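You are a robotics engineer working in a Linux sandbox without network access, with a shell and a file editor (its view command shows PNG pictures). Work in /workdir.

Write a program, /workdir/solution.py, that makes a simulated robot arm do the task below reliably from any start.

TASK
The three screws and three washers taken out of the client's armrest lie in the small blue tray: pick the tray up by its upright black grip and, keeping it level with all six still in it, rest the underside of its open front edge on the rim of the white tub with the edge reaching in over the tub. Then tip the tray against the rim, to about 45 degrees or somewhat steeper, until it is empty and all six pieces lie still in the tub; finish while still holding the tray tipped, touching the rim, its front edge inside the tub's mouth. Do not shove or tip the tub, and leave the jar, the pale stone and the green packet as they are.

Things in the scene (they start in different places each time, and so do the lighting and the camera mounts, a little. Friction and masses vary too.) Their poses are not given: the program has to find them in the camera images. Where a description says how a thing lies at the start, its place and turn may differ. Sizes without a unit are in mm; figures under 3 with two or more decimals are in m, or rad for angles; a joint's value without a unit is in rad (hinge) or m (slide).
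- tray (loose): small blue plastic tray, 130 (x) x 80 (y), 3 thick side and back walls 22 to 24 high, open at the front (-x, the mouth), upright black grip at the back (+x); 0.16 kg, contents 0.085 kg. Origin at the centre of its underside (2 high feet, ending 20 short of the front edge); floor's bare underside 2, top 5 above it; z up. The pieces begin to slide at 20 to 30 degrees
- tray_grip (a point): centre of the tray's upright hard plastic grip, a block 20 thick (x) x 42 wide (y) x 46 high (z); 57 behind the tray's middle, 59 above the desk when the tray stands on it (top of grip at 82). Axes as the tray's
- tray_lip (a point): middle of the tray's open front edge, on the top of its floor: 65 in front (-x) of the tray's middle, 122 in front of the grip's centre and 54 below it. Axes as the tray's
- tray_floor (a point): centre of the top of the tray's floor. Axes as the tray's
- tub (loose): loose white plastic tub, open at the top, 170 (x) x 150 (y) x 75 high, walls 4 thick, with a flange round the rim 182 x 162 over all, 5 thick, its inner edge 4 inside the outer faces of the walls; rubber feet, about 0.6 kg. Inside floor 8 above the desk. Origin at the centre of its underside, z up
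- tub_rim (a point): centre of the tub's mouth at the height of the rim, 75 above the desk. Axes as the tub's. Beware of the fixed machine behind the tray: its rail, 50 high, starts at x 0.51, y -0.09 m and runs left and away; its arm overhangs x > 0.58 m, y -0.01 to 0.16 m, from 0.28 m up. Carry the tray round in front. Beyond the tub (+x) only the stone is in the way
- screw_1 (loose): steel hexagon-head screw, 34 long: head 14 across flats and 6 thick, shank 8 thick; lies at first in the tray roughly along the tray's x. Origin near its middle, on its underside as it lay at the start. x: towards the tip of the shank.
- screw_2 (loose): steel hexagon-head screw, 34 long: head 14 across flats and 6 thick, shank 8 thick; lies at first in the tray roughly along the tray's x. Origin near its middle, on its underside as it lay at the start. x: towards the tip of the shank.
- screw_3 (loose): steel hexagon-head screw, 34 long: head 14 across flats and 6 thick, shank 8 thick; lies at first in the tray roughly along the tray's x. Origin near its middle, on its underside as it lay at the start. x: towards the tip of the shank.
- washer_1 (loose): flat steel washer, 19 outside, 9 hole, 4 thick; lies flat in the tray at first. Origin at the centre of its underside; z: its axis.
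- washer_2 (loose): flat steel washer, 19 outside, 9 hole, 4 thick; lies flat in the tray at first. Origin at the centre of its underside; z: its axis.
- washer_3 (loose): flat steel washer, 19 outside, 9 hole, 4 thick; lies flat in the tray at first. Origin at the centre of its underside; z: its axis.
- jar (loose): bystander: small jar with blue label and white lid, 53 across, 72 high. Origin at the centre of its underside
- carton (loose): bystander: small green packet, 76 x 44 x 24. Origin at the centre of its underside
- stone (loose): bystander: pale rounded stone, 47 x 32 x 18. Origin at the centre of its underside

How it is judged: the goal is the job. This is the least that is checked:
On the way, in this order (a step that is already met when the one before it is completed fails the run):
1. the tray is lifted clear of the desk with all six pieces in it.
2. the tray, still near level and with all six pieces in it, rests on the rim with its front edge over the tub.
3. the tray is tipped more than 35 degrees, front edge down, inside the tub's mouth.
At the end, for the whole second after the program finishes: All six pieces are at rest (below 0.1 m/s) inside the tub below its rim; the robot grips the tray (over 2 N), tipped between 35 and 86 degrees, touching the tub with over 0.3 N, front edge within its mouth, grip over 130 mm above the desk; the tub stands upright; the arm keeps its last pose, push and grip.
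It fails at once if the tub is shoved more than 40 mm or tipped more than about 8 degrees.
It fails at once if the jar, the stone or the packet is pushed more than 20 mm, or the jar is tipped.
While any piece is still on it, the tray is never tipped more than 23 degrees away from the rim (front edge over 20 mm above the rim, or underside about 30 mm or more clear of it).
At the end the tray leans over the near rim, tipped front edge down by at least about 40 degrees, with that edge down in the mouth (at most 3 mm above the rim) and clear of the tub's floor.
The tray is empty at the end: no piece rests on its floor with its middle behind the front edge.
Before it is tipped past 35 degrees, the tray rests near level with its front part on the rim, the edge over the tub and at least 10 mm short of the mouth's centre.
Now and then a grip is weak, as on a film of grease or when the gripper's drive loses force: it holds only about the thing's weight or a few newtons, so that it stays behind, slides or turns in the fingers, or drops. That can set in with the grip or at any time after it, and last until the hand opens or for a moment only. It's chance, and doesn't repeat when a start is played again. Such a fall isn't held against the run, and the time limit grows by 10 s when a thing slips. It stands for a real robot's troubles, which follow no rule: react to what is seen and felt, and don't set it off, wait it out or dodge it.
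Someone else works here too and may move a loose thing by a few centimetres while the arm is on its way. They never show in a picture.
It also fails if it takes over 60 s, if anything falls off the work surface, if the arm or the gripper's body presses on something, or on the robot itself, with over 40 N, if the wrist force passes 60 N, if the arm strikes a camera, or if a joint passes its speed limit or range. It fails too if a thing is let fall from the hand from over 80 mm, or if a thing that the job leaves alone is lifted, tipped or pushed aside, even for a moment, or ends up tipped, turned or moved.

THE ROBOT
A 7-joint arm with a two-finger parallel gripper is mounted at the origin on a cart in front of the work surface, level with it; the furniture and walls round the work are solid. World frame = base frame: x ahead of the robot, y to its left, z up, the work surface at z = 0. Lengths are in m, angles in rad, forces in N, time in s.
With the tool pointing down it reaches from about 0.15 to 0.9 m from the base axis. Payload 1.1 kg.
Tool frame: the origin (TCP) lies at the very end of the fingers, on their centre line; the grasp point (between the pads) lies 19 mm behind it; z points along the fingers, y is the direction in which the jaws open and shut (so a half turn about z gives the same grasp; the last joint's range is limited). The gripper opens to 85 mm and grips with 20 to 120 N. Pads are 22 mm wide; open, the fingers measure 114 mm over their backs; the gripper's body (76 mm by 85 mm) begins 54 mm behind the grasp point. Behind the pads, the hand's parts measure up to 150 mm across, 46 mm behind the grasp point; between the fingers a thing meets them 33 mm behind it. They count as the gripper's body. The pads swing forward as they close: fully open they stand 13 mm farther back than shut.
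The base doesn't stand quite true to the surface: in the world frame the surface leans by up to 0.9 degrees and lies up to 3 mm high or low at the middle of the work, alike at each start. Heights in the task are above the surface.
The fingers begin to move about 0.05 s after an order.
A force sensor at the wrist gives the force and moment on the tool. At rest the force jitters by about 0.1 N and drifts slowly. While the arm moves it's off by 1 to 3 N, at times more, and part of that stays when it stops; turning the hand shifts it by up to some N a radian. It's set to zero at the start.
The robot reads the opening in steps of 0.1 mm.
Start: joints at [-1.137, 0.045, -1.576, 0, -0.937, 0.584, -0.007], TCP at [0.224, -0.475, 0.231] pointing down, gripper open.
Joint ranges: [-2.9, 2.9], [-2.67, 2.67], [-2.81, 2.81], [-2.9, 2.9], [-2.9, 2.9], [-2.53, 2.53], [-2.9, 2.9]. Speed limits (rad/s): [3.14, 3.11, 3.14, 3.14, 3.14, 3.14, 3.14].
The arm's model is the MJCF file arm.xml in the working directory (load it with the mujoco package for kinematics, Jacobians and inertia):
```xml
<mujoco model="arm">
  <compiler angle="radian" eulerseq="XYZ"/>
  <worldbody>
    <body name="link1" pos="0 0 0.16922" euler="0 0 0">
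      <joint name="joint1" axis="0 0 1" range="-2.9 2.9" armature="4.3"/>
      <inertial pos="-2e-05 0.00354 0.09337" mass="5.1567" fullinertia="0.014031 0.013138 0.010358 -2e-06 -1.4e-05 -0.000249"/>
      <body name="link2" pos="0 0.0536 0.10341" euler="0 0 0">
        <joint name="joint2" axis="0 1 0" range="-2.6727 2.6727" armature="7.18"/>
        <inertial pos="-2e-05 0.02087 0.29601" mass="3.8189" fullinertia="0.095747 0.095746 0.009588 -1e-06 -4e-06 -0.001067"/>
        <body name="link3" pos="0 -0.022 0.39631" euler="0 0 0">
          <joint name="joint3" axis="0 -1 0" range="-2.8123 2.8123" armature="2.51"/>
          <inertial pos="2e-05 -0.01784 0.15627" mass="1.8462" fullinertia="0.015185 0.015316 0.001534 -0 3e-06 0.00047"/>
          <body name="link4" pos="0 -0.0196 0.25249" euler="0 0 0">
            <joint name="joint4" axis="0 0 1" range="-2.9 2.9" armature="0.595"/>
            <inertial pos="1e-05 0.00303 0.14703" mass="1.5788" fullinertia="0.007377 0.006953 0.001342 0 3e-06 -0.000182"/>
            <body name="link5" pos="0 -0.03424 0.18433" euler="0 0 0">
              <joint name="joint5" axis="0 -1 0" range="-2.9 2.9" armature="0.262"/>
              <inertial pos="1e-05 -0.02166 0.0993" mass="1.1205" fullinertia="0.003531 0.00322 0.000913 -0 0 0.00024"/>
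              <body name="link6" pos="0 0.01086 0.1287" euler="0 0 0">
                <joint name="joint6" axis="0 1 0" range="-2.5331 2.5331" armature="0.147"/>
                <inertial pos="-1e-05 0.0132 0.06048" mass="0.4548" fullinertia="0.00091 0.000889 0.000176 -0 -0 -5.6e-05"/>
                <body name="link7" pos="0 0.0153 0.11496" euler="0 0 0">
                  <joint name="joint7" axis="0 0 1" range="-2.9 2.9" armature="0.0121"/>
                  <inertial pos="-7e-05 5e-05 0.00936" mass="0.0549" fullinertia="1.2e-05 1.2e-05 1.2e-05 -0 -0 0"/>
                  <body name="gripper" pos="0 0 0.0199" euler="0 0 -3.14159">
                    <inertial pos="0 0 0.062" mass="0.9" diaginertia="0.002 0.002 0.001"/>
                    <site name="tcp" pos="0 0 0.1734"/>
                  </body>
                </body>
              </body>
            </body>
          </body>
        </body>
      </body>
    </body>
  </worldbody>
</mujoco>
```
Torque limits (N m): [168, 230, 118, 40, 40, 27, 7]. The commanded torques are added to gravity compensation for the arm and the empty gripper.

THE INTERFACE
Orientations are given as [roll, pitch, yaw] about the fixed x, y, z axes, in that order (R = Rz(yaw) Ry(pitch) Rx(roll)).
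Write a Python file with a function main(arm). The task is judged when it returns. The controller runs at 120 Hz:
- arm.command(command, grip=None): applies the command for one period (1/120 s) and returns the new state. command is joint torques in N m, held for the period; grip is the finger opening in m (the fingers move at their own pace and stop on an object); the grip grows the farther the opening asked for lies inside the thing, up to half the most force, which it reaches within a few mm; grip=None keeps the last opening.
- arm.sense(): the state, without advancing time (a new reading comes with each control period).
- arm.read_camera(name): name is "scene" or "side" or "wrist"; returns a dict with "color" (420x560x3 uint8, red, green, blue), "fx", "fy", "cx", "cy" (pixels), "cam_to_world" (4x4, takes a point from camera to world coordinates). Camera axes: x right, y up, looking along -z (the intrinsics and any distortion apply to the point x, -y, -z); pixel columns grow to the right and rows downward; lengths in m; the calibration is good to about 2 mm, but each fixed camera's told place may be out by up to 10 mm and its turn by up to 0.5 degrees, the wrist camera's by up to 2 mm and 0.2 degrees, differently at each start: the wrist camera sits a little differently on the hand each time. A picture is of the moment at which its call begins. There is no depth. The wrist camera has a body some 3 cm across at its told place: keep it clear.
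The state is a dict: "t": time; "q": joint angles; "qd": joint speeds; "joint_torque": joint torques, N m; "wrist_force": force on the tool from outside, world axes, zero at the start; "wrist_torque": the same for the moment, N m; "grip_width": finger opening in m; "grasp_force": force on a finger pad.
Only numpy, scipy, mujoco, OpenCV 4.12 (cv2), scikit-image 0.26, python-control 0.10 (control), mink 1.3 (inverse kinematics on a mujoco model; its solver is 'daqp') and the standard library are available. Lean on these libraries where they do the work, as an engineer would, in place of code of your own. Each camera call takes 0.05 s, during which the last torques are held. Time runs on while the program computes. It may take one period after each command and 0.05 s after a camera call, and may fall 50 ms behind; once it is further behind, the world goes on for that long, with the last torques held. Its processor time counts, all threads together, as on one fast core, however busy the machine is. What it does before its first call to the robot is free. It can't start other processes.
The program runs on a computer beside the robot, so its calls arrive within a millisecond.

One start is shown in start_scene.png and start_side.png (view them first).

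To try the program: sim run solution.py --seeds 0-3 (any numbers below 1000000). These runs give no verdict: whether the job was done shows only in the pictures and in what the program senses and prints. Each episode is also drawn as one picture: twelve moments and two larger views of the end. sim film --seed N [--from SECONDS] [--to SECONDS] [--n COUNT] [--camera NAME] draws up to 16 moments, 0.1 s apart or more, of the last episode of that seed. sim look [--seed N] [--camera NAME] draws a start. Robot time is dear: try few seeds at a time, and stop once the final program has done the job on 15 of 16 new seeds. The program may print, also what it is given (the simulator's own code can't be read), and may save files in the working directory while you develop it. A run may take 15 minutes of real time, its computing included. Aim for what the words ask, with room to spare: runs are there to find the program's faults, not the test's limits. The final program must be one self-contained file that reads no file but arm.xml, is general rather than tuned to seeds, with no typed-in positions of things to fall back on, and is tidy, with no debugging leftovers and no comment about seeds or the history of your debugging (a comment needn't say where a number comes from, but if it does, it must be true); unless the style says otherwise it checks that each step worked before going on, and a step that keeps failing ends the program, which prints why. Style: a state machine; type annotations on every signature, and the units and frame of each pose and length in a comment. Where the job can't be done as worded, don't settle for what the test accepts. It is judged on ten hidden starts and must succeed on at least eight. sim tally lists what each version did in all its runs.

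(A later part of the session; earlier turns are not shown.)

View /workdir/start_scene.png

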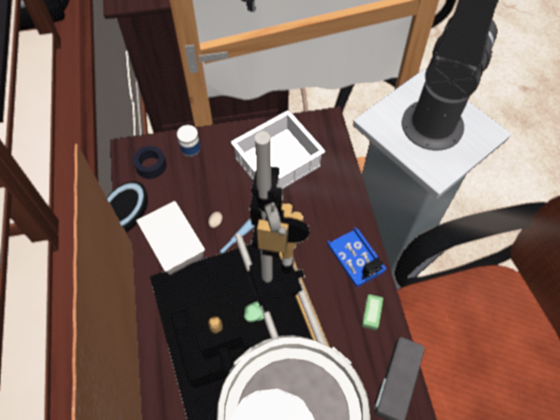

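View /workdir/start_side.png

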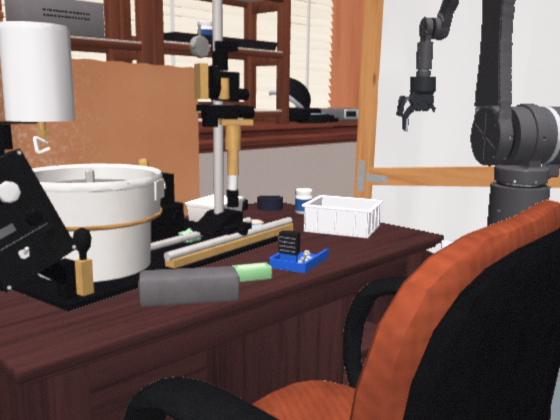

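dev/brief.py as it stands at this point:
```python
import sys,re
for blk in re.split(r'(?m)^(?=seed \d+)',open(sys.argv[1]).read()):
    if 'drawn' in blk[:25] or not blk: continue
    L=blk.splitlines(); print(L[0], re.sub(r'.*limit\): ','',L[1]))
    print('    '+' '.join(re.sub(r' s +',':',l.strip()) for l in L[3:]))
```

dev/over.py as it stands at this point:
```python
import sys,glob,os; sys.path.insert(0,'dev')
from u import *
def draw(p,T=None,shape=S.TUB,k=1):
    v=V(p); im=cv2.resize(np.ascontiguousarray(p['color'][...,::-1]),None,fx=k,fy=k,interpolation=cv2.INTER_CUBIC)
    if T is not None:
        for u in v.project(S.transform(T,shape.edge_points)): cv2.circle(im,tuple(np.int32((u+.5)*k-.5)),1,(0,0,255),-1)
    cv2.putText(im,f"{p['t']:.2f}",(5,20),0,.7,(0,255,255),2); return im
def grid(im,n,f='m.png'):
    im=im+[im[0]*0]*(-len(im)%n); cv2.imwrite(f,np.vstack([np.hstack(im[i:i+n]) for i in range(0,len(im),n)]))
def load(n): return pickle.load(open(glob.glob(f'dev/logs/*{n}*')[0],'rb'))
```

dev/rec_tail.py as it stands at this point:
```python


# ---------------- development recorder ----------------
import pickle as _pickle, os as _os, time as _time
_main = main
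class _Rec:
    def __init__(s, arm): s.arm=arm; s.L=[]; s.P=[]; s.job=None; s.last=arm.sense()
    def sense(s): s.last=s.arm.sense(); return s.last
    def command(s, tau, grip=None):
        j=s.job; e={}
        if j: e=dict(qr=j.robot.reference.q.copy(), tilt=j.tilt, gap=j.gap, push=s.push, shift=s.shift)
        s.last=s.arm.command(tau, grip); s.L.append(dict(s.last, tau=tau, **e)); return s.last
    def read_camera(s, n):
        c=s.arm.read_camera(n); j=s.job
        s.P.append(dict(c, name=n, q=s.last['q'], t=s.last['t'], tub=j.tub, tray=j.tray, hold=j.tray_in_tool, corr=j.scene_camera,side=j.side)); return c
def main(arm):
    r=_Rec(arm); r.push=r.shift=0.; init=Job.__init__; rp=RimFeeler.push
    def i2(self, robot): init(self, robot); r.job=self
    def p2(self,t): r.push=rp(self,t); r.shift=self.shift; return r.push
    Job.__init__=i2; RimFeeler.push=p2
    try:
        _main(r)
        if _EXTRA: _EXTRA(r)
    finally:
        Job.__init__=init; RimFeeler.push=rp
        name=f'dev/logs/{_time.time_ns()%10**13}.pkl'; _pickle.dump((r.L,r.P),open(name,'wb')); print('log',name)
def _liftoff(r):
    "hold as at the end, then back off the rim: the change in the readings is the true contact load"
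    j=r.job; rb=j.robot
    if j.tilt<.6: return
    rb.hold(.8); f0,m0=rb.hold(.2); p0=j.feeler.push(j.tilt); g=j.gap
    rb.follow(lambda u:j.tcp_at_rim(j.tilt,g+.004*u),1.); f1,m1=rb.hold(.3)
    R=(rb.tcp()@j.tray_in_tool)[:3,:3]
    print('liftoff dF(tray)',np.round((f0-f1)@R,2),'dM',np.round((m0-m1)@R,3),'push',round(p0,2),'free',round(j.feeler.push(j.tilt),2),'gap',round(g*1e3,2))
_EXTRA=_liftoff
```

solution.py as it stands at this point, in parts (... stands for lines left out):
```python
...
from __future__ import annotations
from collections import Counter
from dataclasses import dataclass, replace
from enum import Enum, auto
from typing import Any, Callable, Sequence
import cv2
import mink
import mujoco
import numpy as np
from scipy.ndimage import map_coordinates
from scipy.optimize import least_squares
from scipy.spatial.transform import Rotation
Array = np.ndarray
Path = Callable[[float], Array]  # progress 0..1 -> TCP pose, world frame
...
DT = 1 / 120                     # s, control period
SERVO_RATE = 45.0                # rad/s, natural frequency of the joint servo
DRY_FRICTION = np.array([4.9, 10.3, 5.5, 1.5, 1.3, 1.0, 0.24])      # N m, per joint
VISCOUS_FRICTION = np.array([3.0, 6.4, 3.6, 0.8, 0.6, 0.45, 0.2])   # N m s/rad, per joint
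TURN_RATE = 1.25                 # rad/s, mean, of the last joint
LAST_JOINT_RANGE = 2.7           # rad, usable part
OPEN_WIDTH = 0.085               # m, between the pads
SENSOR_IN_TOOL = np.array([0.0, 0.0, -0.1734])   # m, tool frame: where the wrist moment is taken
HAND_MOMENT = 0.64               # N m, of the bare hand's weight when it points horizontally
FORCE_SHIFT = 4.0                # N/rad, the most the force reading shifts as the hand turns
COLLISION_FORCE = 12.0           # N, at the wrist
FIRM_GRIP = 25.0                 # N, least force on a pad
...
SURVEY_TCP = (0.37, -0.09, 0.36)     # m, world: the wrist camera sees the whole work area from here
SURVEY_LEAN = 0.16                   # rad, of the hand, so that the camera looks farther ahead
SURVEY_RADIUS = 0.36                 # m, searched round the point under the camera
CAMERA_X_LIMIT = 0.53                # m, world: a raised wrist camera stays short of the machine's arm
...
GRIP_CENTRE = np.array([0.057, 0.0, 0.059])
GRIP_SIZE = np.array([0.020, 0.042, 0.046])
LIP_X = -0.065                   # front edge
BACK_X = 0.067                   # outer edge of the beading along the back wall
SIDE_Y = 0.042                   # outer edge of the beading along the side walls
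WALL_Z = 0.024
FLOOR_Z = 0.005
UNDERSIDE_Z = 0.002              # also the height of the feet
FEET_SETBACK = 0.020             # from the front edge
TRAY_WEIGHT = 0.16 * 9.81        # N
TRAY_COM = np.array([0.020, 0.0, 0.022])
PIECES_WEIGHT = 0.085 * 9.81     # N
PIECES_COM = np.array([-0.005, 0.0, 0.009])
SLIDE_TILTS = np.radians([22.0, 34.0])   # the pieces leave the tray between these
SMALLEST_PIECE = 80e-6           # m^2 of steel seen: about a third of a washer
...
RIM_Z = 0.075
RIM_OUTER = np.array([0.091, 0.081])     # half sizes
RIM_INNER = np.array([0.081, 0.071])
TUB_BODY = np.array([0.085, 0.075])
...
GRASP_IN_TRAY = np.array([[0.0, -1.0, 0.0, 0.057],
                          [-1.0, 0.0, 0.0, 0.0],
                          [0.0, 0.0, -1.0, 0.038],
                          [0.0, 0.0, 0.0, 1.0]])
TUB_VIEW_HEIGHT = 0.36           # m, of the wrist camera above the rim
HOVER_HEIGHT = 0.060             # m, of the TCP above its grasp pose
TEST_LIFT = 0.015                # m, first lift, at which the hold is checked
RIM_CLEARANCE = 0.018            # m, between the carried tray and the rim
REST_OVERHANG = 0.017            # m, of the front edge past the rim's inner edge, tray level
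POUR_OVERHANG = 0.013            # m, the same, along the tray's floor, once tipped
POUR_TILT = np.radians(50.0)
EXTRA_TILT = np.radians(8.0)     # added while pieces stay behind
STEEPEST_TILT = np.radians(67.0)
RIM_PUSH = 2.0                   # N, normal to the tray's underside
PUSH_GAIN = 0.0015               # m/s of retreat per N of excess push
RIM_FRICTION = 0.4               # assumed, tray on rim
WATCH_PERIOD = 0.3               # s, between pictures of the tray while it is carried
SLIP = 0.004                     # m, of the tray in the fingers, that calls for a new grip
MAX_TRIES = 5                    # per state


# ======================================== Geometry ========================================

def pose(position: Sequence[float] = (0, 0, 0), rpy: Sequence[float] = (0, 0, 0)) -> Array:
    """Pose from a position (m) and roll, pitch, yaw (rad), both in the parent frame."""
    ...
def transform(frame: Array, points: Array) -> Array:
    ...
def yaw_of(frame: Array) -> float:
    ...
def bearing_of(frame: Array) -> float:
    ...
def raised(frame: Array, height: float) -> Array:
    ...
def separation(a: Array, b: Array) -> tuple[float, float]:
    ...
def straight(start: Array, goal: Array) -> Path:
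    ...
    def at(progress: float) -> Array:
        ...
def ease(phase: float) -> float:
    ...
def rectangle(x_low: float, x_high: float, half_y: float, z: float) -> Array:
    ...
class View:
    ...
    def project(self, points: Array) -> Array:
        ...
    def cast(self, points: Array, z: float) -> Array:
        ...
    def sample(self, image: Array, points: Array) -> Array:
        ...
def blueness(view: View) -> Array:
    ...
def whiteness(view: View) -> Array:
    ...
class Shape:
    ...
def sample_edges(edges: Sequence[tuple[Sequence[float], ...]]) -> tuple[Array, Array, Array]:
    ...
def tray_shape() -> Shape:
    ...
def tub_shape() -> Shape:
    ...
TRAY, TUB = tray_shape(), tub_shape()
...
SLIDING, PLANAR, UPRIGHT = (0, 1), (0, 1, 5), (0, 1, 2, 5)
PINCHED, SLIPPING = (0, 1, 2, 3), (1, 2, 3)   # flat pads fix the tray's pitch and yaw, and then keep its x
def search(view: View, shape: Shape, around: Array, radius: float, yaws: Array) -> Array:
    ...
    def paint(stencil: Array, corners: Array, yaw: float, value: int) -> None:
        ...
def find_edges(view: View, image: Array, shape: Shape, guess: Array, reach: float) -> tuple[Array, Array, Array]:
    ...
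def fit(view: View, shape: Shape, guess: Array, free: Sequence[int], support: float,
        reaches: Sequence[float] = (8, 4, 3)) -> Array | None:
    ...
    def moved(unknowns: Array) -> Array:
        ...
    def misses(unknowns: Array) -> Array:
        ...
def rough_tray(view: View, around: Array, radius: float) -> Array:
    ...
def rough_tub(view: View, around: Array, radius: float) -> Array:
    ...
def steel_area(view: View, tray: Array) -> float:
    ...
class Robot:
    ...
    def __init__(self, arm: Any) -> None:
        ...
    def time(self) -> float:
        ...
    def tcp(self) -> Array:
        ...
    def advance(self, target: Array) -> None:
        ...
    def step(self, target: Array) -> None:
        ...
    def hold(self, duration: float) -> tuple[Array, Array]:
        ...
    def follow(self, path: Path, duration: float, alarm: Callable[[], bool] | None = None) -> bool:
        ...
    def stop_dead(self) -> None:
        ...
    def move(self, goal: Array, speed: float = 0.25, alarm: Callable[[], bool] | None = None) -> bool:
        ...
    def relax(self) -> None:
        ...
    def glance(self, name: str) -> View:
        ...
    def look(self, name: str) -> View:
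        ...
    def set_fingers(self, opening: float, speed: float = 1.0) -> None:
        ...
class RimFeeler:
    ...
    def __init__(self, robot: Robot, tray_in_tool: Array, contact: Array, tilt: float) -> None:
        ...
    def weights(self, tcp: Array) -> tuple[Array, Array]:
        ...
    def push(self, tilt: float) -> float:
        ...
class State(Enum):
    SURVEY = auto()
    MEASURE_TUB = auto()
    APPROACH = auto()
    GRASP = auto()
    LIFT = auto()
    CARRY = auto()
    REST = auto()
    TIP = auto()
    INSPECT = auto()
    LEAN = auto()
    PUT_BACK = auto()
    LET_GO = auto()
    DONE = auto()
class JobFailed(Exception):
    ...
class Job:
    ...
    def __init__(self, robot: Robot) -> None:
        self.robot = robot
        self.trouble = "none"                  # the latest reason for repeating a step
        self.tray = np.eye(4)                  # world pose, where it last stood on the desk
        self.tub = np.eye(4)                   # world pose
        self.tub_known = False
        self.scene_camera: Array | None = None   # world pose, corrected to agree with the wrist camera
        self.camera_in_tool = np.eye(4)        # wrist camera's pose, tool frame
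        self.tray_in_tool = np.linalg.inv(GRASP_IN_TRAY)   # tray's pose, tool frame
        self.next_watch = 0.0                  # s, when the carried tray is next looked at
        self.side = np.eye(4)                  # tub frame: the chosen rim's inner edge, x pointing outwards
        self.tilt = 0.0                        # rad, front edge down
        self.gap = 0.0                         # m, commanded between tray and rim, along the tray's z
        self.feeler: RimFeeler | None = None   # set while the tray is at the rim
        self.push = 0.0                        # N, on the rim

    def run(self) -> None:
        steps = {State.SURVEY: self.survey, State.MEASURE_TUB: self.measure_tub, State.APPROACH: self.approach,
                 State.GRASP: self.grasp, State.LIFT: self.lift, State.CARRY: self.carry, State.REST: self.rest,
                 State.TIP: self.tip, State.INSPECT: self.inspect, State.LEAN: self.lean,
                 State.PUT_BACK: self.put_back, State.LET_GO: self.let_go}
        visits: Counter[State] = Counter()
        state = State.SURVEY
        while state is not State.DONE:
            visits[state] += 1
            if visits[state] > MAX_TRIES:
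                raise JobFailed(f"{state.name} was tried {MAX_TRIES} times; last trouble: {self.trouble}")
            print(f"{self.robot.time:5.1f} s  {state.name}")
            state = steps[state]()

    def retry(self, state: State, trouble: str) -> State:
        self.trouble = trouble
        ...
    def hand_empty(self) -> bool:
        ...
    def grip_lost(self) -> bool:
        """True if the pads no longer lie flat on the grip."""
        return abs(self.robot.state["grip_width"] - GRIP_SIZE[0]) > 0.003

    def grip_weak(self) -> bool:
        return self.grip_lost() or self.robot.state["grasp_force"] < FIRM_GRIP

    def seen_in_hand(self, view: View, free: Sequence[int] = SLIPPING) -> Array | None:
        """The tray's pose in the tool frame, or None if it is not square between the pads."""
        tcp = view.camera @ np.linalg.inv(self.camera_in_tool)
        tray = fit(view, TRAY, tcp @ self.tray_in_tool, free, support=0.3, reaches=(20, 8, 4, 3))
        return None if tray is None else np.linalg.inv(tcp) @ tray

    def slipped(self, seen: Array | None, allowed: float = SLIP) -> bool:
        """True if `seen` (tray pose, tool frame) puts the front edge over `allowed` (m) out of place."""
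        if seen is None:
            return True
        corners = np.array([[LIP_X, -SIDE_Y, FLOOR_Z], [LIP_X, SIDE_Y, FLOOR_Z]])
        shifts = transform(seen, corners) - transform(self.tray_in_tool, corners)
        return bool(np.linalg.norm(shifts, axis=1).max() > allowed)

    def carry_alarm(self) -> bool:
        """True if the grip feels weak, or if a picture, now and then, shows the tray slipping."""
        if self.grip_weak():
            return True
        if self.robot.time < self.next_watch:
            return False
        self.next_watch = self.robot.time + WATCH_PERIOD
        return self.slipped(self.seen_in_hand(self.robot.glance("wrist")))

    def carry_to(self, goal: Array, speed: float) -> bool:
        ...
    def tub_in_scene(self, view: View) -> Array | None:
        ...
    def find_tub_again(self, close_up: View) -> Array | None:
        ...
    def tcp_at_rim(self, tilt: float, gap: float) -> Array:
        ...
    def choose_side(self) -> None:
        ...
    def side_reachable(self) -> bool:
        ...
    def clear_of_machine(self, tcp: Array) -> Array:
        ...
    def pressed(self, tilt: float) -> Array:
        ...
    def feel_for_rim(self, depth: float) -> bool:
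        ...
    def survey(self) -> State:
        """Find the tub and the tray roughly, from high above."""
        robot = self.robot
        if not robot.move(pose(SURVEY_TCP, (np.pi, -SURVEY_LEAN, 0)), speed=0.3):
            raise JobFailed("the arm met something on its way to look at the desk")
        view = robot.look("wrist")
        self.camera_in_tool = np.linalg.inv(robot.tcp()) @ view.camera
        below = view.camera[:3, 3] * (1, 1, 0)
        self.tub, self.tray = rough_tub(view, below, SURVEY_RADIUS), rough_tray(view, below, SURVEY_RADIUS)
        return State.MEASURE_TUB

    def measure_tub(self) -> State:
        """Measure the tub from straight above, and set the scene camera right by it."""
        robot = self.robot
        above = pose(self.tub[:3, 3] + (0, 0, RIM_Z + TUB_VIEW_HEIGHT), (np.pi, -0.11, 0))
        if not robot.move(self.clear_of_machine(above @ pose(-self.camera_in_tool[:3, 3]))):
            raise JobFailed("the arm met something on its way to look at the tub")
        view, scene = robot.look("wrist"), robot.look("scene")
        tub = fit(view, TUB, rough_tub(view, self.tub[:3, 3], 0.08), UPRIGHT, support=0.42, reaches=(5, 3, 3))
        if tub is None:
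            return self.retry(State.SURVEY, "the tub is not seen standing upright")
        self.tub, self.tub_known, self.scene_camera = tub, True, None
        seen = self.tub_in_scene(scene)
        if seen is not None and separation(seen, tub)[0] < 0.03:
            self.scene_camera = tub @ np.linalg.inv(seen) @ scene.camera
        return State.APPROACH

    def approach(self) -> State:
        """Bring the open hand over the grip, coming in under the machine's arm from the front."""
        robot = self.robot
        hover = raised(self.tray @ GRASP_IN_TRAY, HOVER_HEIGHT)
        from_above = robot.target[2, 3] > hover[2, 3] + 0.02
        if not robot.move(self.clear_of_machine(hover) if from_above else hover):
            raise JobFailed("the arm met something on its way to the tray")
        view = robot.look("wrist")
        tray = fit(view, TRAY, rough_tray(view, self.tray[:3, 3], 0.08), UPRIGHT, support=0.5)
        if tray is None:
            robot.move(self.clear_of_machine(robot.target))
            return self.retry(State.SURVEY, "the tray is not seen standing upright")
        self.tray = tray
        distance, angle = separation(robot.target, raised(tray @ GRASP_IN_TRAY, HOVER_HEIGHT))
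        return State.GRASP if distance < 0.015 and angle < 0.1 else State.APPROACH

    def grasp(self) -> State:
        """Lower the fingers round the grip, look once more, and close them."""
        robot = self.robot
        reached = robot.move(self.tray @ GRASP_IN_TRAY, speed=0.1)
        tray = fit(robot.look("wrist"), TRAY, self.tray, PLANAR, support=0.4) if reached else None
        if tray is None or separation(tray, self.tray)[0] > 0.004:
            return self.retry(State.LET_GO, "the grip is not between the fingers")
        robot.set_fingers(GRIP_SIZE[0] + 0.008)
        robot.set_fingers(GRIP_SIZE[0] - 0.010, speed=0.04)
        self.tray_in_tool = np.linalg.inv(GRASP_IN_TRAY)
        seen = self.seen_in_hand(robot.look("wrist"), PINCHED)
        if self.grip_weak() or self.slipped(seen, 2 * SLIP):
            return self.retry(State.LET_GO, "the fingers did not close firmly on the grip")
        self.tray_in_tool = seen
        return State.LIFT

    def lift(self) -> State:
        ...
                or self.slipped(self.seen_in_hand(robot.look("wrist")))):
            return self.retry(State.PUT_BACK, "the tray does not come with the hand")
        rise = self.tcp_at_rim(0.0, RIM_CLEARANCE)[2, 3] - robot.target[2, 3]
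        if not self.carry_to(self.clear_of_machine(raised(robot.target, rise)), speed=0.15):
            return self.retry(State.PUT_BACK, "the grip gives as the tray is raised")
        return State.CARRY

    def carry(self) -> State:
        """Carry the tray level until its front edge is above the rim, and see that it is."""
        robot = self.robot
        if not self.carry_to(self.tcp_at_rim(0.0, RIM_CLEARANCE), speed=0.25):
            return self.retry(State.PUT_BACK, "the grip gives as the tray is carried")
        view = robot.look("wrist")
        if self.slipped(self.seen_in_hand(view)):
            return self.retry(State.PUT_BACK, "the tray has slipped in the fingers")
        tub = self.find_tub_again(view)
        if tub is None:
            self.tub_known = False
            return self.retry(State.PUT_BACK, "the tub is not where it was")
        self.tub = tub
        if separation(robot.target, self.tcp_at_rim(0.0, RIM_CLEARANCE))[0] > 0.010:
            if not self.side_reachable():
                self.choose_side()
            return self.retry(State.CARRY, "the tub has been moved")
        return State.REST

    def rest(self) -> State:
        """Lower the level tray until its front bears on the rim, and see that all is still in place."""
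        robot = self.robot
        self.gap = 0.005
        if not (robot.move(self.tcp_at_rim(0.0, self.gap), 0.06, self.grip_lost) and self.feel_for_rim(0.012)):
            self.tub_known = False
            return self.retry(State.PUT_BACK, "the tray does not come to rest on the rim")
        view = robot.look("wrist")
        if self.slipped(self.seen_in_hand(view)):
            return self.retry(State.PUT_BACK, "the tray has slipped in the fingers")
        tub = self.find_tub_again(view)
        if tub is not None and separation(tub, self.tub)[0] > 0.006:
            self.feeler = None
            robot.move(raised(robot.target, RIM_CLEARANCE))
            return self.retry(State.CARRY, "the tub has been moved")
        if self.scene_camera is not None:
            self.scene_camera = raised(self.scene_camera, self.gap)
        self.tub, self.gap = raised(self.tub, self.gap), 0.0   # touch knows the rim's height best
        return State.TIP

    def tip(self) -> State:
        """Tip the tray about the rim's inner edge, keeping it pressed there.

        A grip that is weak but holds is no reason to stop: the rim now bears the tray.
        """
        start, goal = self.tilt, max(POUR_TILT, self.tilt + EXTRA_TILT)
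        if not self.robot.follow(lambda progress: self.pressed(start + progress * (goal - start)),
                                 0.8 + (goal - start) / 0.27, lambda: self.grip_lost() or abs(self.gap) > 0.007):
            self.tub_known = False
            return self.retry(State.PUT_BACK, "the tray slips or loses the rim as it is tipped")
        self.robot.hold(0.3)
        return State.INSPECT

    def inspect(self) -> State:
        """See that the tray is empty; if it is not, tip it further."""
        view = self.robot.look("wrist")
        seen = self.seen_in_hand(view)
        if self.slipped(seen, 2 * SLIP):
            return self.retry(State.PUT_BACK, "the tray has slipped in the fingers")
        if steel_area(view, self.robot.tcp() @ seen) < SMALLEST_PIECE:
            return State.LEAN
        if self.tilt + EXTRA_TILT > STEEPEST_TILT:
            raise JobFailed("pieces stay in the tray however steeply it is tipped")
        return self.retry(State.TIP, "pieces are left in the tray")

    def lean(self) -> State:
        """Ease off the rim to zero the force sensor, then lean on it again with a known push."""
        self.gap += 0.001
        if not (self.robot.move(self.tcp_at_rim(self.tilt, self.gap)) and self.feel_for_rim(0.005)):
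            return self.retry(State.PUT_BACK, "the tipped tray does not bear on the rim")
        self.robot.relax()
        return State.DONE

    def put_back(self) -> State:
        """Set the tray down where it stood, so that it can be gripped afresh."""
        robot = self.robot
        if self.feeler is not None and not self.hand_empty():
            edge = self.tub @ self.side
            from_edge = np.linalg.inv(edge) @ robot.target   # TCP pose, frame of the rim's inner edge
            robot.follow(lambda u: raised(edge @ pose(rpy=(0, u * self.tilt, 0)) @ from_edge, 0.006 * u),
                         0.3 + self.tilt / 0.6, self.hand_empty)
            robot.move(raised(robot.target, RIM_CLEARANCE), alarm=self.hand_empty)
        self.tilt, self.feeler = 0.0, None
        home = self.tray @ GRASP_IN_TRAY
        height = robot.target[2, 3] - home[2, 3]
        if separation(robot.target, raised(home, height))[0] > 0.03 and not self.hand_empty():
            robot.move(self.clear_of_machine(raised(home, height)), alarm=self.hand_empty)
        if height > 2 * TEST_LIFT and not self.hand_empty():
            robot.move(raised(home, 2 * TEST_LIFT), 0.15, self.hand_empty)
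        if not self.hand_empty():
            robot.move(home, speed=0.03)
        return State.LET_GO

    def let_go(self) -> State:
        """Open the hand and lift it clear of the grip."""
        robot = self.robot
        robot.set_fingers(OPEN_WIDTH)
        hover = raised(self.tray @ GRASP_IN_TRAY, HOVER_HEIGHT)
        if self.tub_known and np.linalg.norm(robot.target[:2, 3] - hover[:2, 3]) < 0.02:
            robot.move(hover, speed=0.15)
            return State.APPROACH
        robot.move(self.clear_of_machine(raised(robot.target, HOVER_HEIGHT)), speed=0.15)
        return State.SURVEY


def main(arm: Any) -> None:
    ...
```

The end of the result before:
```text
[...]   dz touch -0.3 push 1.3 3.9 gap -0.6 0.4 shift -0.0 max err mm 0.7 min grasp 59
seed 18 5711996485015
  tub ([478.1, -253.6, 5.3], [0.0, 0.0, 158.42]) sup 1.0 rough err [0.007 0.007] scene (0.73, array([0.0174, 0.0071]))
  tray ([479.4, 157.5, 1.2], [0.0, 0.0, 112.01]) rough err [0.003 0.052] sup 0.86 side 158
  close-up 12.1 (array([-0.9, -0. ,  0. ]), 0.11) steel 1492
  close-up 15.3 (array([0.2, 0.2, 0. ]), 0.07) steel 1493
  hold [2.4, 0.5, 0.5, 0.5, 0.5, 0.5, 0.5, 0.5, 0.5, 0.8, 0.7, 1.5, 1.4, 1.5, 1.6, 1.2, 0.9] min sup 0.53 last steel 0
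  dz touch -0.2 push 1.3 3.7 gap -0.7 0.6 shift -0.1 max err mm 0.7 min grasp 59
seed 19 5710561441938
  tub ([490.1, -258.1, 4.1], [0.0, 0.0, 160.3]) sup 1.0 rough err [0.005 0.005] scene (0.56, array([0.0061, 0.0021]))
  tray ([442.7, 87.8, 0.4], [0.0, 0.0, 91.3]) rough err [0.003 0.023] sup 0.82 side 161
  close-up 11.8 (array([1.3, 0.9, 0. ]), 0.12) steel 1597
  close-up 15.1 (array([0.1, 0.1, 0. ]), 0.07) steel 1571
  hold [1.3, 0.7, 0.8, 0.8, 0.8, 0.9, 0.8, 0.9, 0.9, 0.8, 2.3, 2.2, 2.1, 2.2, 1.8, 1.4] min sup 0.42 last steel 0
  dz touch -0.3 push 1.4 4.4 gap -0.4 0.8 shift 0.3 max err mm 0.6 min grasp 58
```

```bash
cd /workdir; python - <<'E'
s=open('solution.py').read()
def rep(a,b):
    global s
    assert s.count(a)==1,(s.count(a),a); s=s.replace(a,b)
def between(a,b,new):
    global s
    i=s.index(a); j=s.index(b,i); s=s[:i]+new+s[j:]
rep("MAX_TRIES = 5 ","LONGEST_SLIDE = 0.022            # m, down the pads, that is put up with once the rim bears the tray\nMAX_TRIES = 8 ")
rep("separation(seen, tub)[0] < 0.03:","separation(seen, tub)[0] < 0.045:")
rep("""        self.push = 0.0                        # N, on the rim
""","""        self.push = 0.0                        # N, on the rim
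        self.full_load: float | None = None    # m^2 of steel seen in the tray when first gripped
        self.all_brought: bool | None = None   # whether as much was seen when it first rested on the rim
""")
rep("""            state = steps[state]()
""","""            state = steps[state]()
        if not self.all_brought:
            raise JobFailed("the tray is empty, but some pieces seem to have left it before it reached the rim")
""")
between("    def seen_in_hand(","    def slipped(",'''    def seen_in_hand(self, view: View, free: Sequence[int] = SLIPPING) -> Array | None:
        """The tray's pose in the tool frame, or None if it is not square between the pads."""
        tcp = view.camera @ np.linalg.inv(self.camera_in_tool)
        for slide in (0.0, 0.010, 0.020):   # m, down the pads
            tray = fit(view, TRAY, raised(tcp @ self.tray_in_tool, -slide, own_axis=True), free,
                       support=0.3, reaches=(14, 6, 3, 3))
            if tray is not None:
                return np.linalg.inv(tcp) @ tray
        return None

    def load_seen(self, view: View) -> float:
        """Area (m^2) of steel that a wrist picture shows in the held tray."""
        return steel_area(view, view.camera @ np.linalg.inv(self.camera_in_tool) @ self.tray_in_tool)

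''')
rep("raised(tcp @ self.tray_in_tool, -slide, own_axis=True), free,\n                       support","tcp @ self.tray_in_tool @ pose((0, 0, -slide)), free,\n                       support")
rep('''    def carry_alarm(self)''','''    def allow_for_slide(self, view: View) -> bool:
        """At the rim: take over a straight slide down the pads.  False if the tray sits any worse."""
        seen = self.seen_in_hand(view)
        if seen is None:
            return False
        if self.slipped(seen):
            slide = -float((np.linalg.inv(self.tray_in_tool) @ seen)[2, 3])   # m, tray frame
            self.tray_in_tool = self.tray_in_tool @ pose((0, 0, -slide))
            self.gap -= slide
            print(f"{self.robot.time:5.1f} s    the tray has slid {1000 * slide:.0f} mm down the pads")
        in_all = -(GRASP_IN_TRAY @ self.tray_in_tool)[2, 3]
        return in_all < LONGEST_SLIDE and not self.slipped(seen, 2 * SLIP)

    def carry_alarm(self)''')
rep("""        seen = self.seen_in_hand(robot.look("wrist"), PINCHED)
""","""        view = robot.look("wrist")
        seen = self.seen_in_hand(view, PINCHED)
""")
rep("""        self.tray_in_tool = seen
        return State.LIFT""","""        self.tray_in_tool = seen
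        if self.full_load is None:
            self.full_load = self.load_seen(view)
        return State.LIFT""")
rep("robot.move(self.tray @ GRASP_IN_TRAY, speed=0.1)","robot.move(self.tray @ GRASP_IN_TRAY, speed=0.07)")
between("    def carry(self)","    def tip(self)",'''    def carry(self) -> State:
        """Carry the tray level until its front edge is above the rim, and see that it is."""
        robot = self.robot
        goal = self.tcp_at_rim(0.0, RIM_CLEARANCE)
        self.carry_to(goal, speed=0.25)
        if separation(robot.target, goal)[0] > 0.010 or self.grip_lost():
            return self.retry(State.PUT_BACK, "the grip gives as the tray is carried")
        view = robot.look("wrist")
        if not self.allow_for_slide(view):
            return self.retry(State.PUT_BACK, "the tray has slipped in the fingers")
        tub = self.find_tub_again(view)
        if tub is None:
            self.tub_known = False
            return self.retry(State.PUT_BACK, "the tub is not where it was")
        self.tub = tub
        if np.linalg.norm((self.tcp_at_rim(0.0, 0.0) - goal)[:2, 3]) > 0.010:
            if not self.side_reachable():
                self.choose_side()
            return self.retry(State.CARRY, "the tub has been moved")
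        return State.REST

    def rest(self) -> State:
        """Lower the level tray until its front bears on the rim, and see that all is still in place."""
        robot = self.robot
        self.gap = 0.004
        if not (robot.move(self.tcp_at_rim(0.0, self.gap), 0.06, self.grip_lost) and self.feel_for_rim(0.012)):
            self.tub_known = False
            return self.retry(State.PUT_BACK, "the tray does not come to rest on the rim")
        view = robot.look("wrist")
        if not self.allow_for_slide(view):
            return self.retry(State.PUT_BACK, "the tray has slipped in the fingers")
        tub = self.find_tub_again(view)
        if tub is not None and separation(tub, self.tub)[0] > 0.006:
            self.tub, self.feeler = tub, None
            robot.move(raised(robot.target, RIM_CLEARANCE))
            return self.retry(State.CARRY, "the tub has been moved")
        if self.all_brought is None:
            self.all_brought = self.load_seen(view) > 0.85 * self.full_load
        if self.scene_camera is not None:
            self.scene_camera = raised(self.scene_camera, self.gap)
        self.tub, self.gap = raised(self.tub, self.gap), 0.0   # touch knows the rim's height best
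        return State.TIP

''')
between("        view = self.robot.look(\"wrist\")\n        seen = self.seen_in_hand(view)\n        if self.slipped(seen, 2","            return State.LEAN",'''        view = self.robot.look("wrist")
        if not self.allow_for_slide(view):
            return self.retry(State.PUT_BACK, "the tray has slipped in the fingers")
        if self.load_seen(view) < SMALLEST_PIECE:
''')
between("    def put_back(self)","    def let_go",'''    def put_back(self) -> State:
        """Set the tray down where it stood, so that it can be gripped afresh."""
        robot = self.robot
        if self.feeler is not None and not self.hand_empty():
            edge = self.tub @ self.side
            from_edge = np.linalg.inv(edge) @ robot.target   # TCP pose, frame of the rim's inner edge
            robot.follow(lambda u: raised(edge @ pose(rpy=(0, u * self.tilt, 0)) @ from_edge, 0.006 * u),
                         0.3 + self.tilt / 0.6, self.hand_empty)
        self.tilt, self.feeler = 0.0, None
        home = self.tray @ GRASP_IN_TRAY
        height = robot.target[2, 3] - home[2, 3]
        legs = [(home, 0.03)]   # TCP pose (world) and speed (m/s); the last leg may meet the desk early
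        if height > 2 * TEST_LIFT:
            legs.insert(0, (raised(home, 2 * TEST_LIFT), 0.15))
        if separation(robot.target, raised(home, height))[0] > 0.03:   # the tray may hang low by the tub
            legs[:0] = [(raised(robot.target, RIM_CLEARANCE), 0.15),
                        (self.clear_of_machine(raised(home, height + RIM_CLEARANCE)), 0.25)]
        for goal, speed in legs:
            if self.hand_empty():
                return self.retry(State.LET_GO, "the tray has dropped")
            robot.move(goal, speed, self.hand_empty)
        return State.LET_GO

''')
open('solution.py','w').write(s)

t=open('dev/rec_tail.py').read()
t=t.replace("        s.last=s.arm.command(tau, grip); s.L","        grip=_fault(s,grip)\n        s.last=s.arm.command(tau, grip)\n        if s.spoof: s.last=dict(s.last,grasp_force=58.)\n        s.L")
t=t.replace("s.job=None;","s.job=None; s.spoof=False; s.f={};")
t=t.replace("    rb.hold(.8); f0,m0=rb.hold(.2);","""    Z=[r.command(np.zeros(7),rb.opening)['wrist_force'] for _ in range(132)]; rb.state=r.sense()
    print('zero-torque drift',np.round(np.mean(Z[-24:],0)-np.mean(Z[:24],0),2))
    f0=np.mean(Z[-24:],0); m0=rb.state['wrist_torque'];""")
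t+='''
def _fault(r,grip): return grip
'''
open('dev/rec_tail.py','w').write(t)
E
cat > dev/inj.py <<'E'

def _state():
    import sys
    f=sys._getframe()
    while f and f.f_code.co_name!='run': last=f.f_code.co_name; f=f.f_back
    return last
def _weak(r,grip,key,state,delay,opening,dur,spoof):
    t=r.last['t']; f=r.f
    if key not in f and _state()==state: f[key]=t+delay
    if key in f and t>f[key] and not f.get(key+'done'):
        if grip>.03 or t>f[key]+dur: f[key+'done']=True; r.spoof=False; return grip
        if not f.get(key+'said'): f[key+'said']=1; print('INJECT',key,round(t,2))
        r.spoof=spoof; return opening
    return grip
E
mk(){ cat solution.py dev/rec_tail.py dev/inj.py > dev/$1.py; cat >> dev/$1.py; }
mk ia <<'E'
def _fault(r,grip):
    j=r.job; st=_state()
    if st=='approach' and 'tub' not in r.f:
        r.f['tub']=1; j.tub=j.tub@pose((-.03,.025,0),(0,0,.15)); print('INJECT tub')
    if st=='grasp' and 'tray' not in r.f and r.last['q'] is not None:
        r.f['tray']=1; j.tray=j.tray@pose((.02,.02,0),(0,0,.1)); print('INJECT tray')
    return _weak(r,grip,'dip','carry',.9,.0199,.12,False)
E
mk ib <<'E'
def _fault(r,grip): return _weak(r,grip,'drop','carry',.8,.0202,99,True)
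E
mk ic <<'E'
def _fault(r,grip): return _weak(r,grip,'weak','rest',.6,.0197,99,False)
E
for p in ia:30 ib:31 ic:32; do sim run dev/${p%:*}.py --seeds ${p#*:}; done > dev/out4.txt; python dev/brief.py dev/out4.txt; grep drawn dev/out4.txt
```

```text
seed 30: ran (33.43 s, 0.42 s of it while the program computed) {'wrist_N': 13.45, 'joint_speed': 0.62}
    0.0:SURVEY 2.0:MEASURE_TUB 3.2:APPROACH INJECT tub 5.3:APPROACH 5.9:GRASP INJECT tray 7.1:the grip is not between the fingers 7.1:LET_GO 8.1:SURVEY 9.7:MEASURE_TUB 10.8:APPROACH 12.9:APPROACH 13.5:GRASP 16.1:LIFT 17.6:CARRY INJECT dip 18.53 20.9:REST 23.9:TIP 28.2:INSPECT 28.4:LEAN Done: the tray is empty and leans on the rim. zero-torque drift [-0.01  0.05  0.04] liftoff dF(tray) [0.49 0.14 1.9 ] dM [-0.039  0.151  0.01 ] push 1.95 free -0.03 gap -0.13 log dev/logs/5971846302174.pkl
seed 31: ran (36.85 s, 0.28 s of it while the program computed) {'wrist_N': 12.97, 'joint_speed': 0.66}
    0.0:SURVEY 2.0:MEASURE_TUB 3.6:APPROACH 5.9:GRASP 8.5:LIFT 10.0:CARRY INJECT drop 10.85 11.8:the grip gives as the tray is carried 11.8:PUT_BACK 16.3:LET_GO 17.7:APPROACH 18.1:GRASP 20.7:LIFT 22.2:CARRY 24.8:REST 27.4:TIP 31.7:INSPECT 31.8:LEAN Done: the tray is empty and leans on the rim. zero-torque drift [-0.02  0.    0.  ] liftoff dF(tray) [ 0.38 -0.31  2.19] dM [-0.093  0.176  0.038] push 2.13 free -0.07 gap -1.0 log dev/logs/6027325448655.pkl
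seed 32: ran (24.72 s, 0.25 s of it while the program computed) {'wrist_N': 13.31, 'joint_speed': 0.63}
    0.0:SURVEY 2.0:MEASURE_TUB 3.3:APPROACH 5.4:APPROACH 5.9:GRASP 8.4:LIFT 10.0:CARRY 12.3:REST INJECT weak 12.87 15.3:TIP 19.6:INSPECT 19.7:LEAN Done: the tray is empty and leans on the rim. zero-torque drift [0.02 0.01 0.  ] liftoff dF(tray) [0.61 0.25 2.04] dM [-0.01   0.124 -0.013] push 2.06 free 0.18 gap 0.8 log dev/logs/6066818090633.pkl
seed 30 drawn, picture: /workdir/pics/film_22_30.png
seed 31 drawn, picture: /workdir/pics/film_23_31.png
seed 32 drawn, picture: /workdir/pics/film_24_32.png
```

```bash
cd /workdir; python dev/ana.py dev/out4.txt 2>&1 | grep -E "seed|hold|touch"; python - <<'E'
import sys; sys.path.insert(0,'dev')
from over import *
for n,ts in (('5971846302174',np.arange(18.5,18.8,.05)),('6027325448655',np.arange(10.8,12,.2)),('6066818090633',np.arange(12.8,21,1))):
    L,P=load(n); print([(round(l['t'],2),round(l['grip_width']*1e3,1),round(l['grasp_force'],1)) for l in [min(L,key=lambda l:abs(l['t']-t)) for t in ts]])
L,P=load('6027325448655'); grid([draw(p) for p in P if 10.4<p['t']<21 and p['name']=='wrist'][:9],3)
E
```

View /workdir/m.png

```text
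seed 30 5971846302174
  hold [2.5, 0.6, 0.7, 0.6, 0.7, 0.6, 0.6, 0.7, 0.6, 0.8, 2.5, 2.5, 2.5, 2.4, 2.9, 2.7, 2.5, 2.5, 2.3, 1.9] min sup 0.4 last steel 0
  dz touch -0.4 push 1.4 3.2 gap -0.7 0.1 shift 0.3 max err mm 0.6 min grasp 6
seed 31 6027325448655
  hold [3.8, 0.7, 0.7, 0.7, 0.7, 0.7, 0.7, 0.7, 0.7, 0.7, 3.5, 4.6, 4.6, 3.7, 0.7, 0.7, 0.7, 0.7, 0.7, 0.7, 0.7, 0.7, 0.7, 0.9, 2.0, 2.1, 2.0, 2.1, 2.1, 1.9, 1.7] min sup 0.47 last steel 0
  dz touch 0.7 push 0.9 3.2 gap -1.2 0.1 shift 0.6 max err mm 0.7 min grasp 58
seed 32 6066818090633
  hold [1.6, 0.7, 0.7, 0.7, 0.7, 0.7, 0.7, 0.7, 0.9, 2.1, 1.9, 1.9, 1.9, 2.0, 2.0, 1.6, 1.2] min sup 0.49 last steel 0
  dz touch -0.9 push 1.2 4.2 gap -0.7 0.5 shift 0.2 max err mm 0.6 min grasp 20
[(18.5, 19.3, 58.6), (18.55, 19.3, 58.6), (18.6, 19.8, 21.4), (18.65, 20.0, 6.6), (18.7, 20.0, 6.4), (18.75, 19.3, 59.4), (18.8, 19.3, 59.4)]
[(10.8, 19.3, 58.5), (11.0, 20.2, 58.0), (11.2, 20.2, 58.0), (11.4, 20.2, 58.0), (11.6, 20.2, 58.0), (11.78, 20.2, 58.0)]
[(12.8, 19.3, 58.6), (13.8, 19.8, 19.9), (14.8, 19.8, 20.1), (15.8, 19.8, 20.1), (16.8, 19.8, 20.1), (17.8, 19.8, 20.2), (18.8, 19.8, 20.2), (19.8, 19.8, 20.0), (20.8, 19.8, 20.1)]
```

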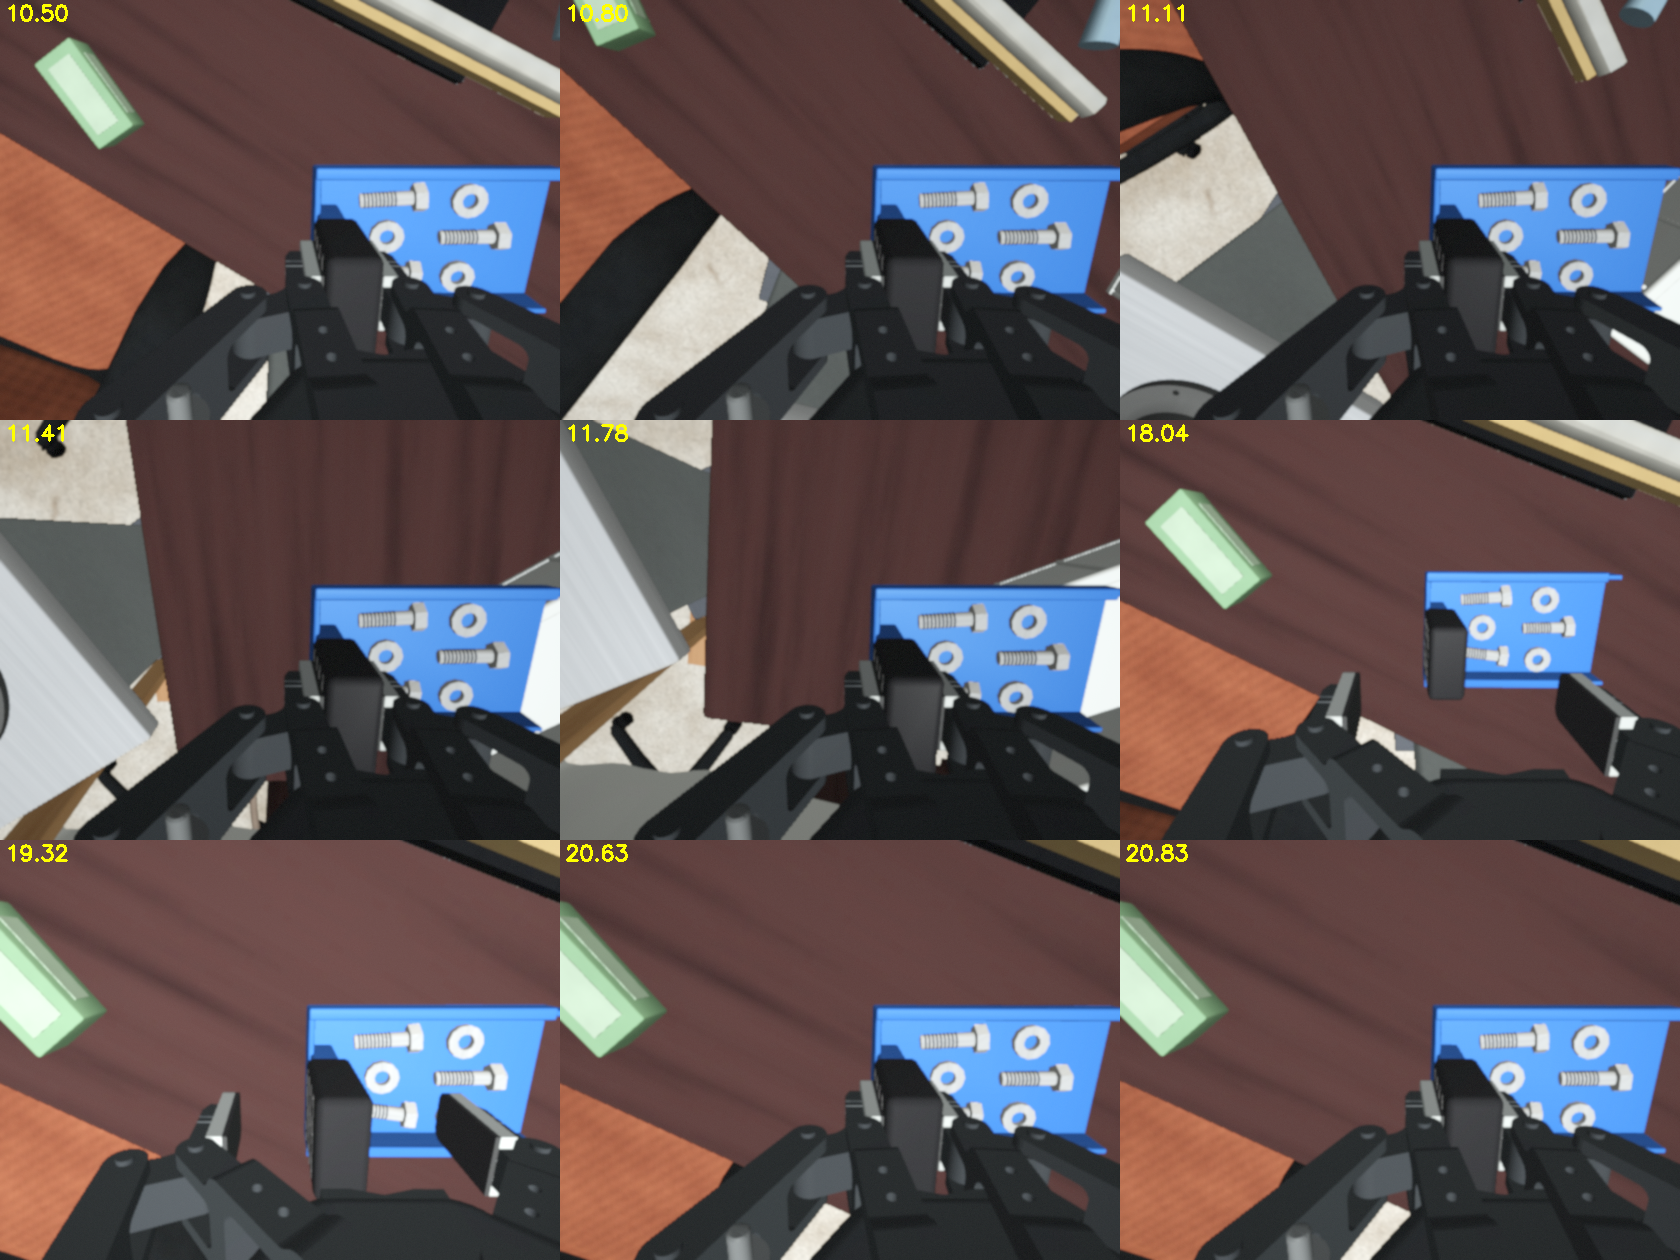

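```bash
cd /workdir; mk(){ cat solution.py dev/rec_tail.py dev/inj.py > dev/$1.py; cat >> dev/$1.py; }
mk ia <<'E'
def _fault(r,grip):
    j=r.job; st=_state()
    if st=='lift' and 'tub' not in r.f:
        r.f['tub']=1; j.tub=j.tub@pose((-.035,.025,0),(0,0,.17)); print('INJECT tub')
    return _weak(r,grip,'slide','rest',.1,.022,.075,True)
E
mk ib <<'E'
def _fault(r,grip): return _weak(r,grip,'drop','carry',.5,.0215,.6,False)
E
for p in ia:33 ib:34; do sim run dev/${p%:*}.py --seeds ${p#*:}; done > dev/out5.txt; python dev/brief.py dev/out5.txt; grep drawn dev/out5.txt
```

```text
seed 33: ran (43.48 s, 0.49 s of it while the program computed) {'wrist_N': 17.27, 'joint_speed': 0.66}
    0.0:SURVEY 2.0:MEASURE_TUB 3.5:APPROACH 5.9:GRASP 8.5:LIFT INJECT tub 10.0:CARRY 12.4:the tub has been moved 12.4:CARRY 13.3:REST INJECT slide 13.37 13.6:the tray does not come to rest on the rim 13.6:PUT_BACK 17.6:LET_GO 18.9:SURVEY 20.6:MEASURE_TUB 22.0:APPROACH 24.5:GRASP 27.1:LIFT 28.6:CARRY 30.9:REST 33.9:TIP 38.3:INSPECT 38.4:LEAN Done: the tray is empty and leans on the rim. zero-torque drift [0.02 0.01 0.01] liftoff dF(tray) [ 0.39 -0.08  1.97] dM [-0.005  0.108 -0.005] push 2.09 free 0.05 gap 0.44 log dev/logs/6156425519045.pkl
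seed 34: ran (35.63 s, 0.42 s of it while the program computed) {'wrist_N': 14.16, 'joint_speed': 0.63}
    0.0:SURVEY 2.0:MEASURE_TUB 3.4:APPROACH 5.8:GRASP 8.3:LIFT 9.8:CARRY INJECT drop 10.34 10.7:the grip gives as the tray is carried 10.7:PUT_BACK 11.1:the tray has dropped 11.1:LET_GO 12.5:SURVEY 13.9:MEASURE_TUB 15.3:APPROACH 17.3:GRASP 19.9:LIFT 21.4:CARRY 23.4:REST 26.2:TIP 30.5:INSPECT 30.6:LEAN Stopped: the tray is empty, but some pieces seem to have left it before it reached the rim. zero-torque drift [-0.04 -0.   -0.03] liftoff dF(tray) [0.31 0.05 2.19] dM [-0.014  0.133  0.002] push 2.14 free -0.14 gap 0.64 log dev/logs/6207258572934.pkl
seed 33 drawn, picture: /workdir/pics/film_25_33.png
seed 34 drawn, picture: /workdir/pics/film_26_34.png
```

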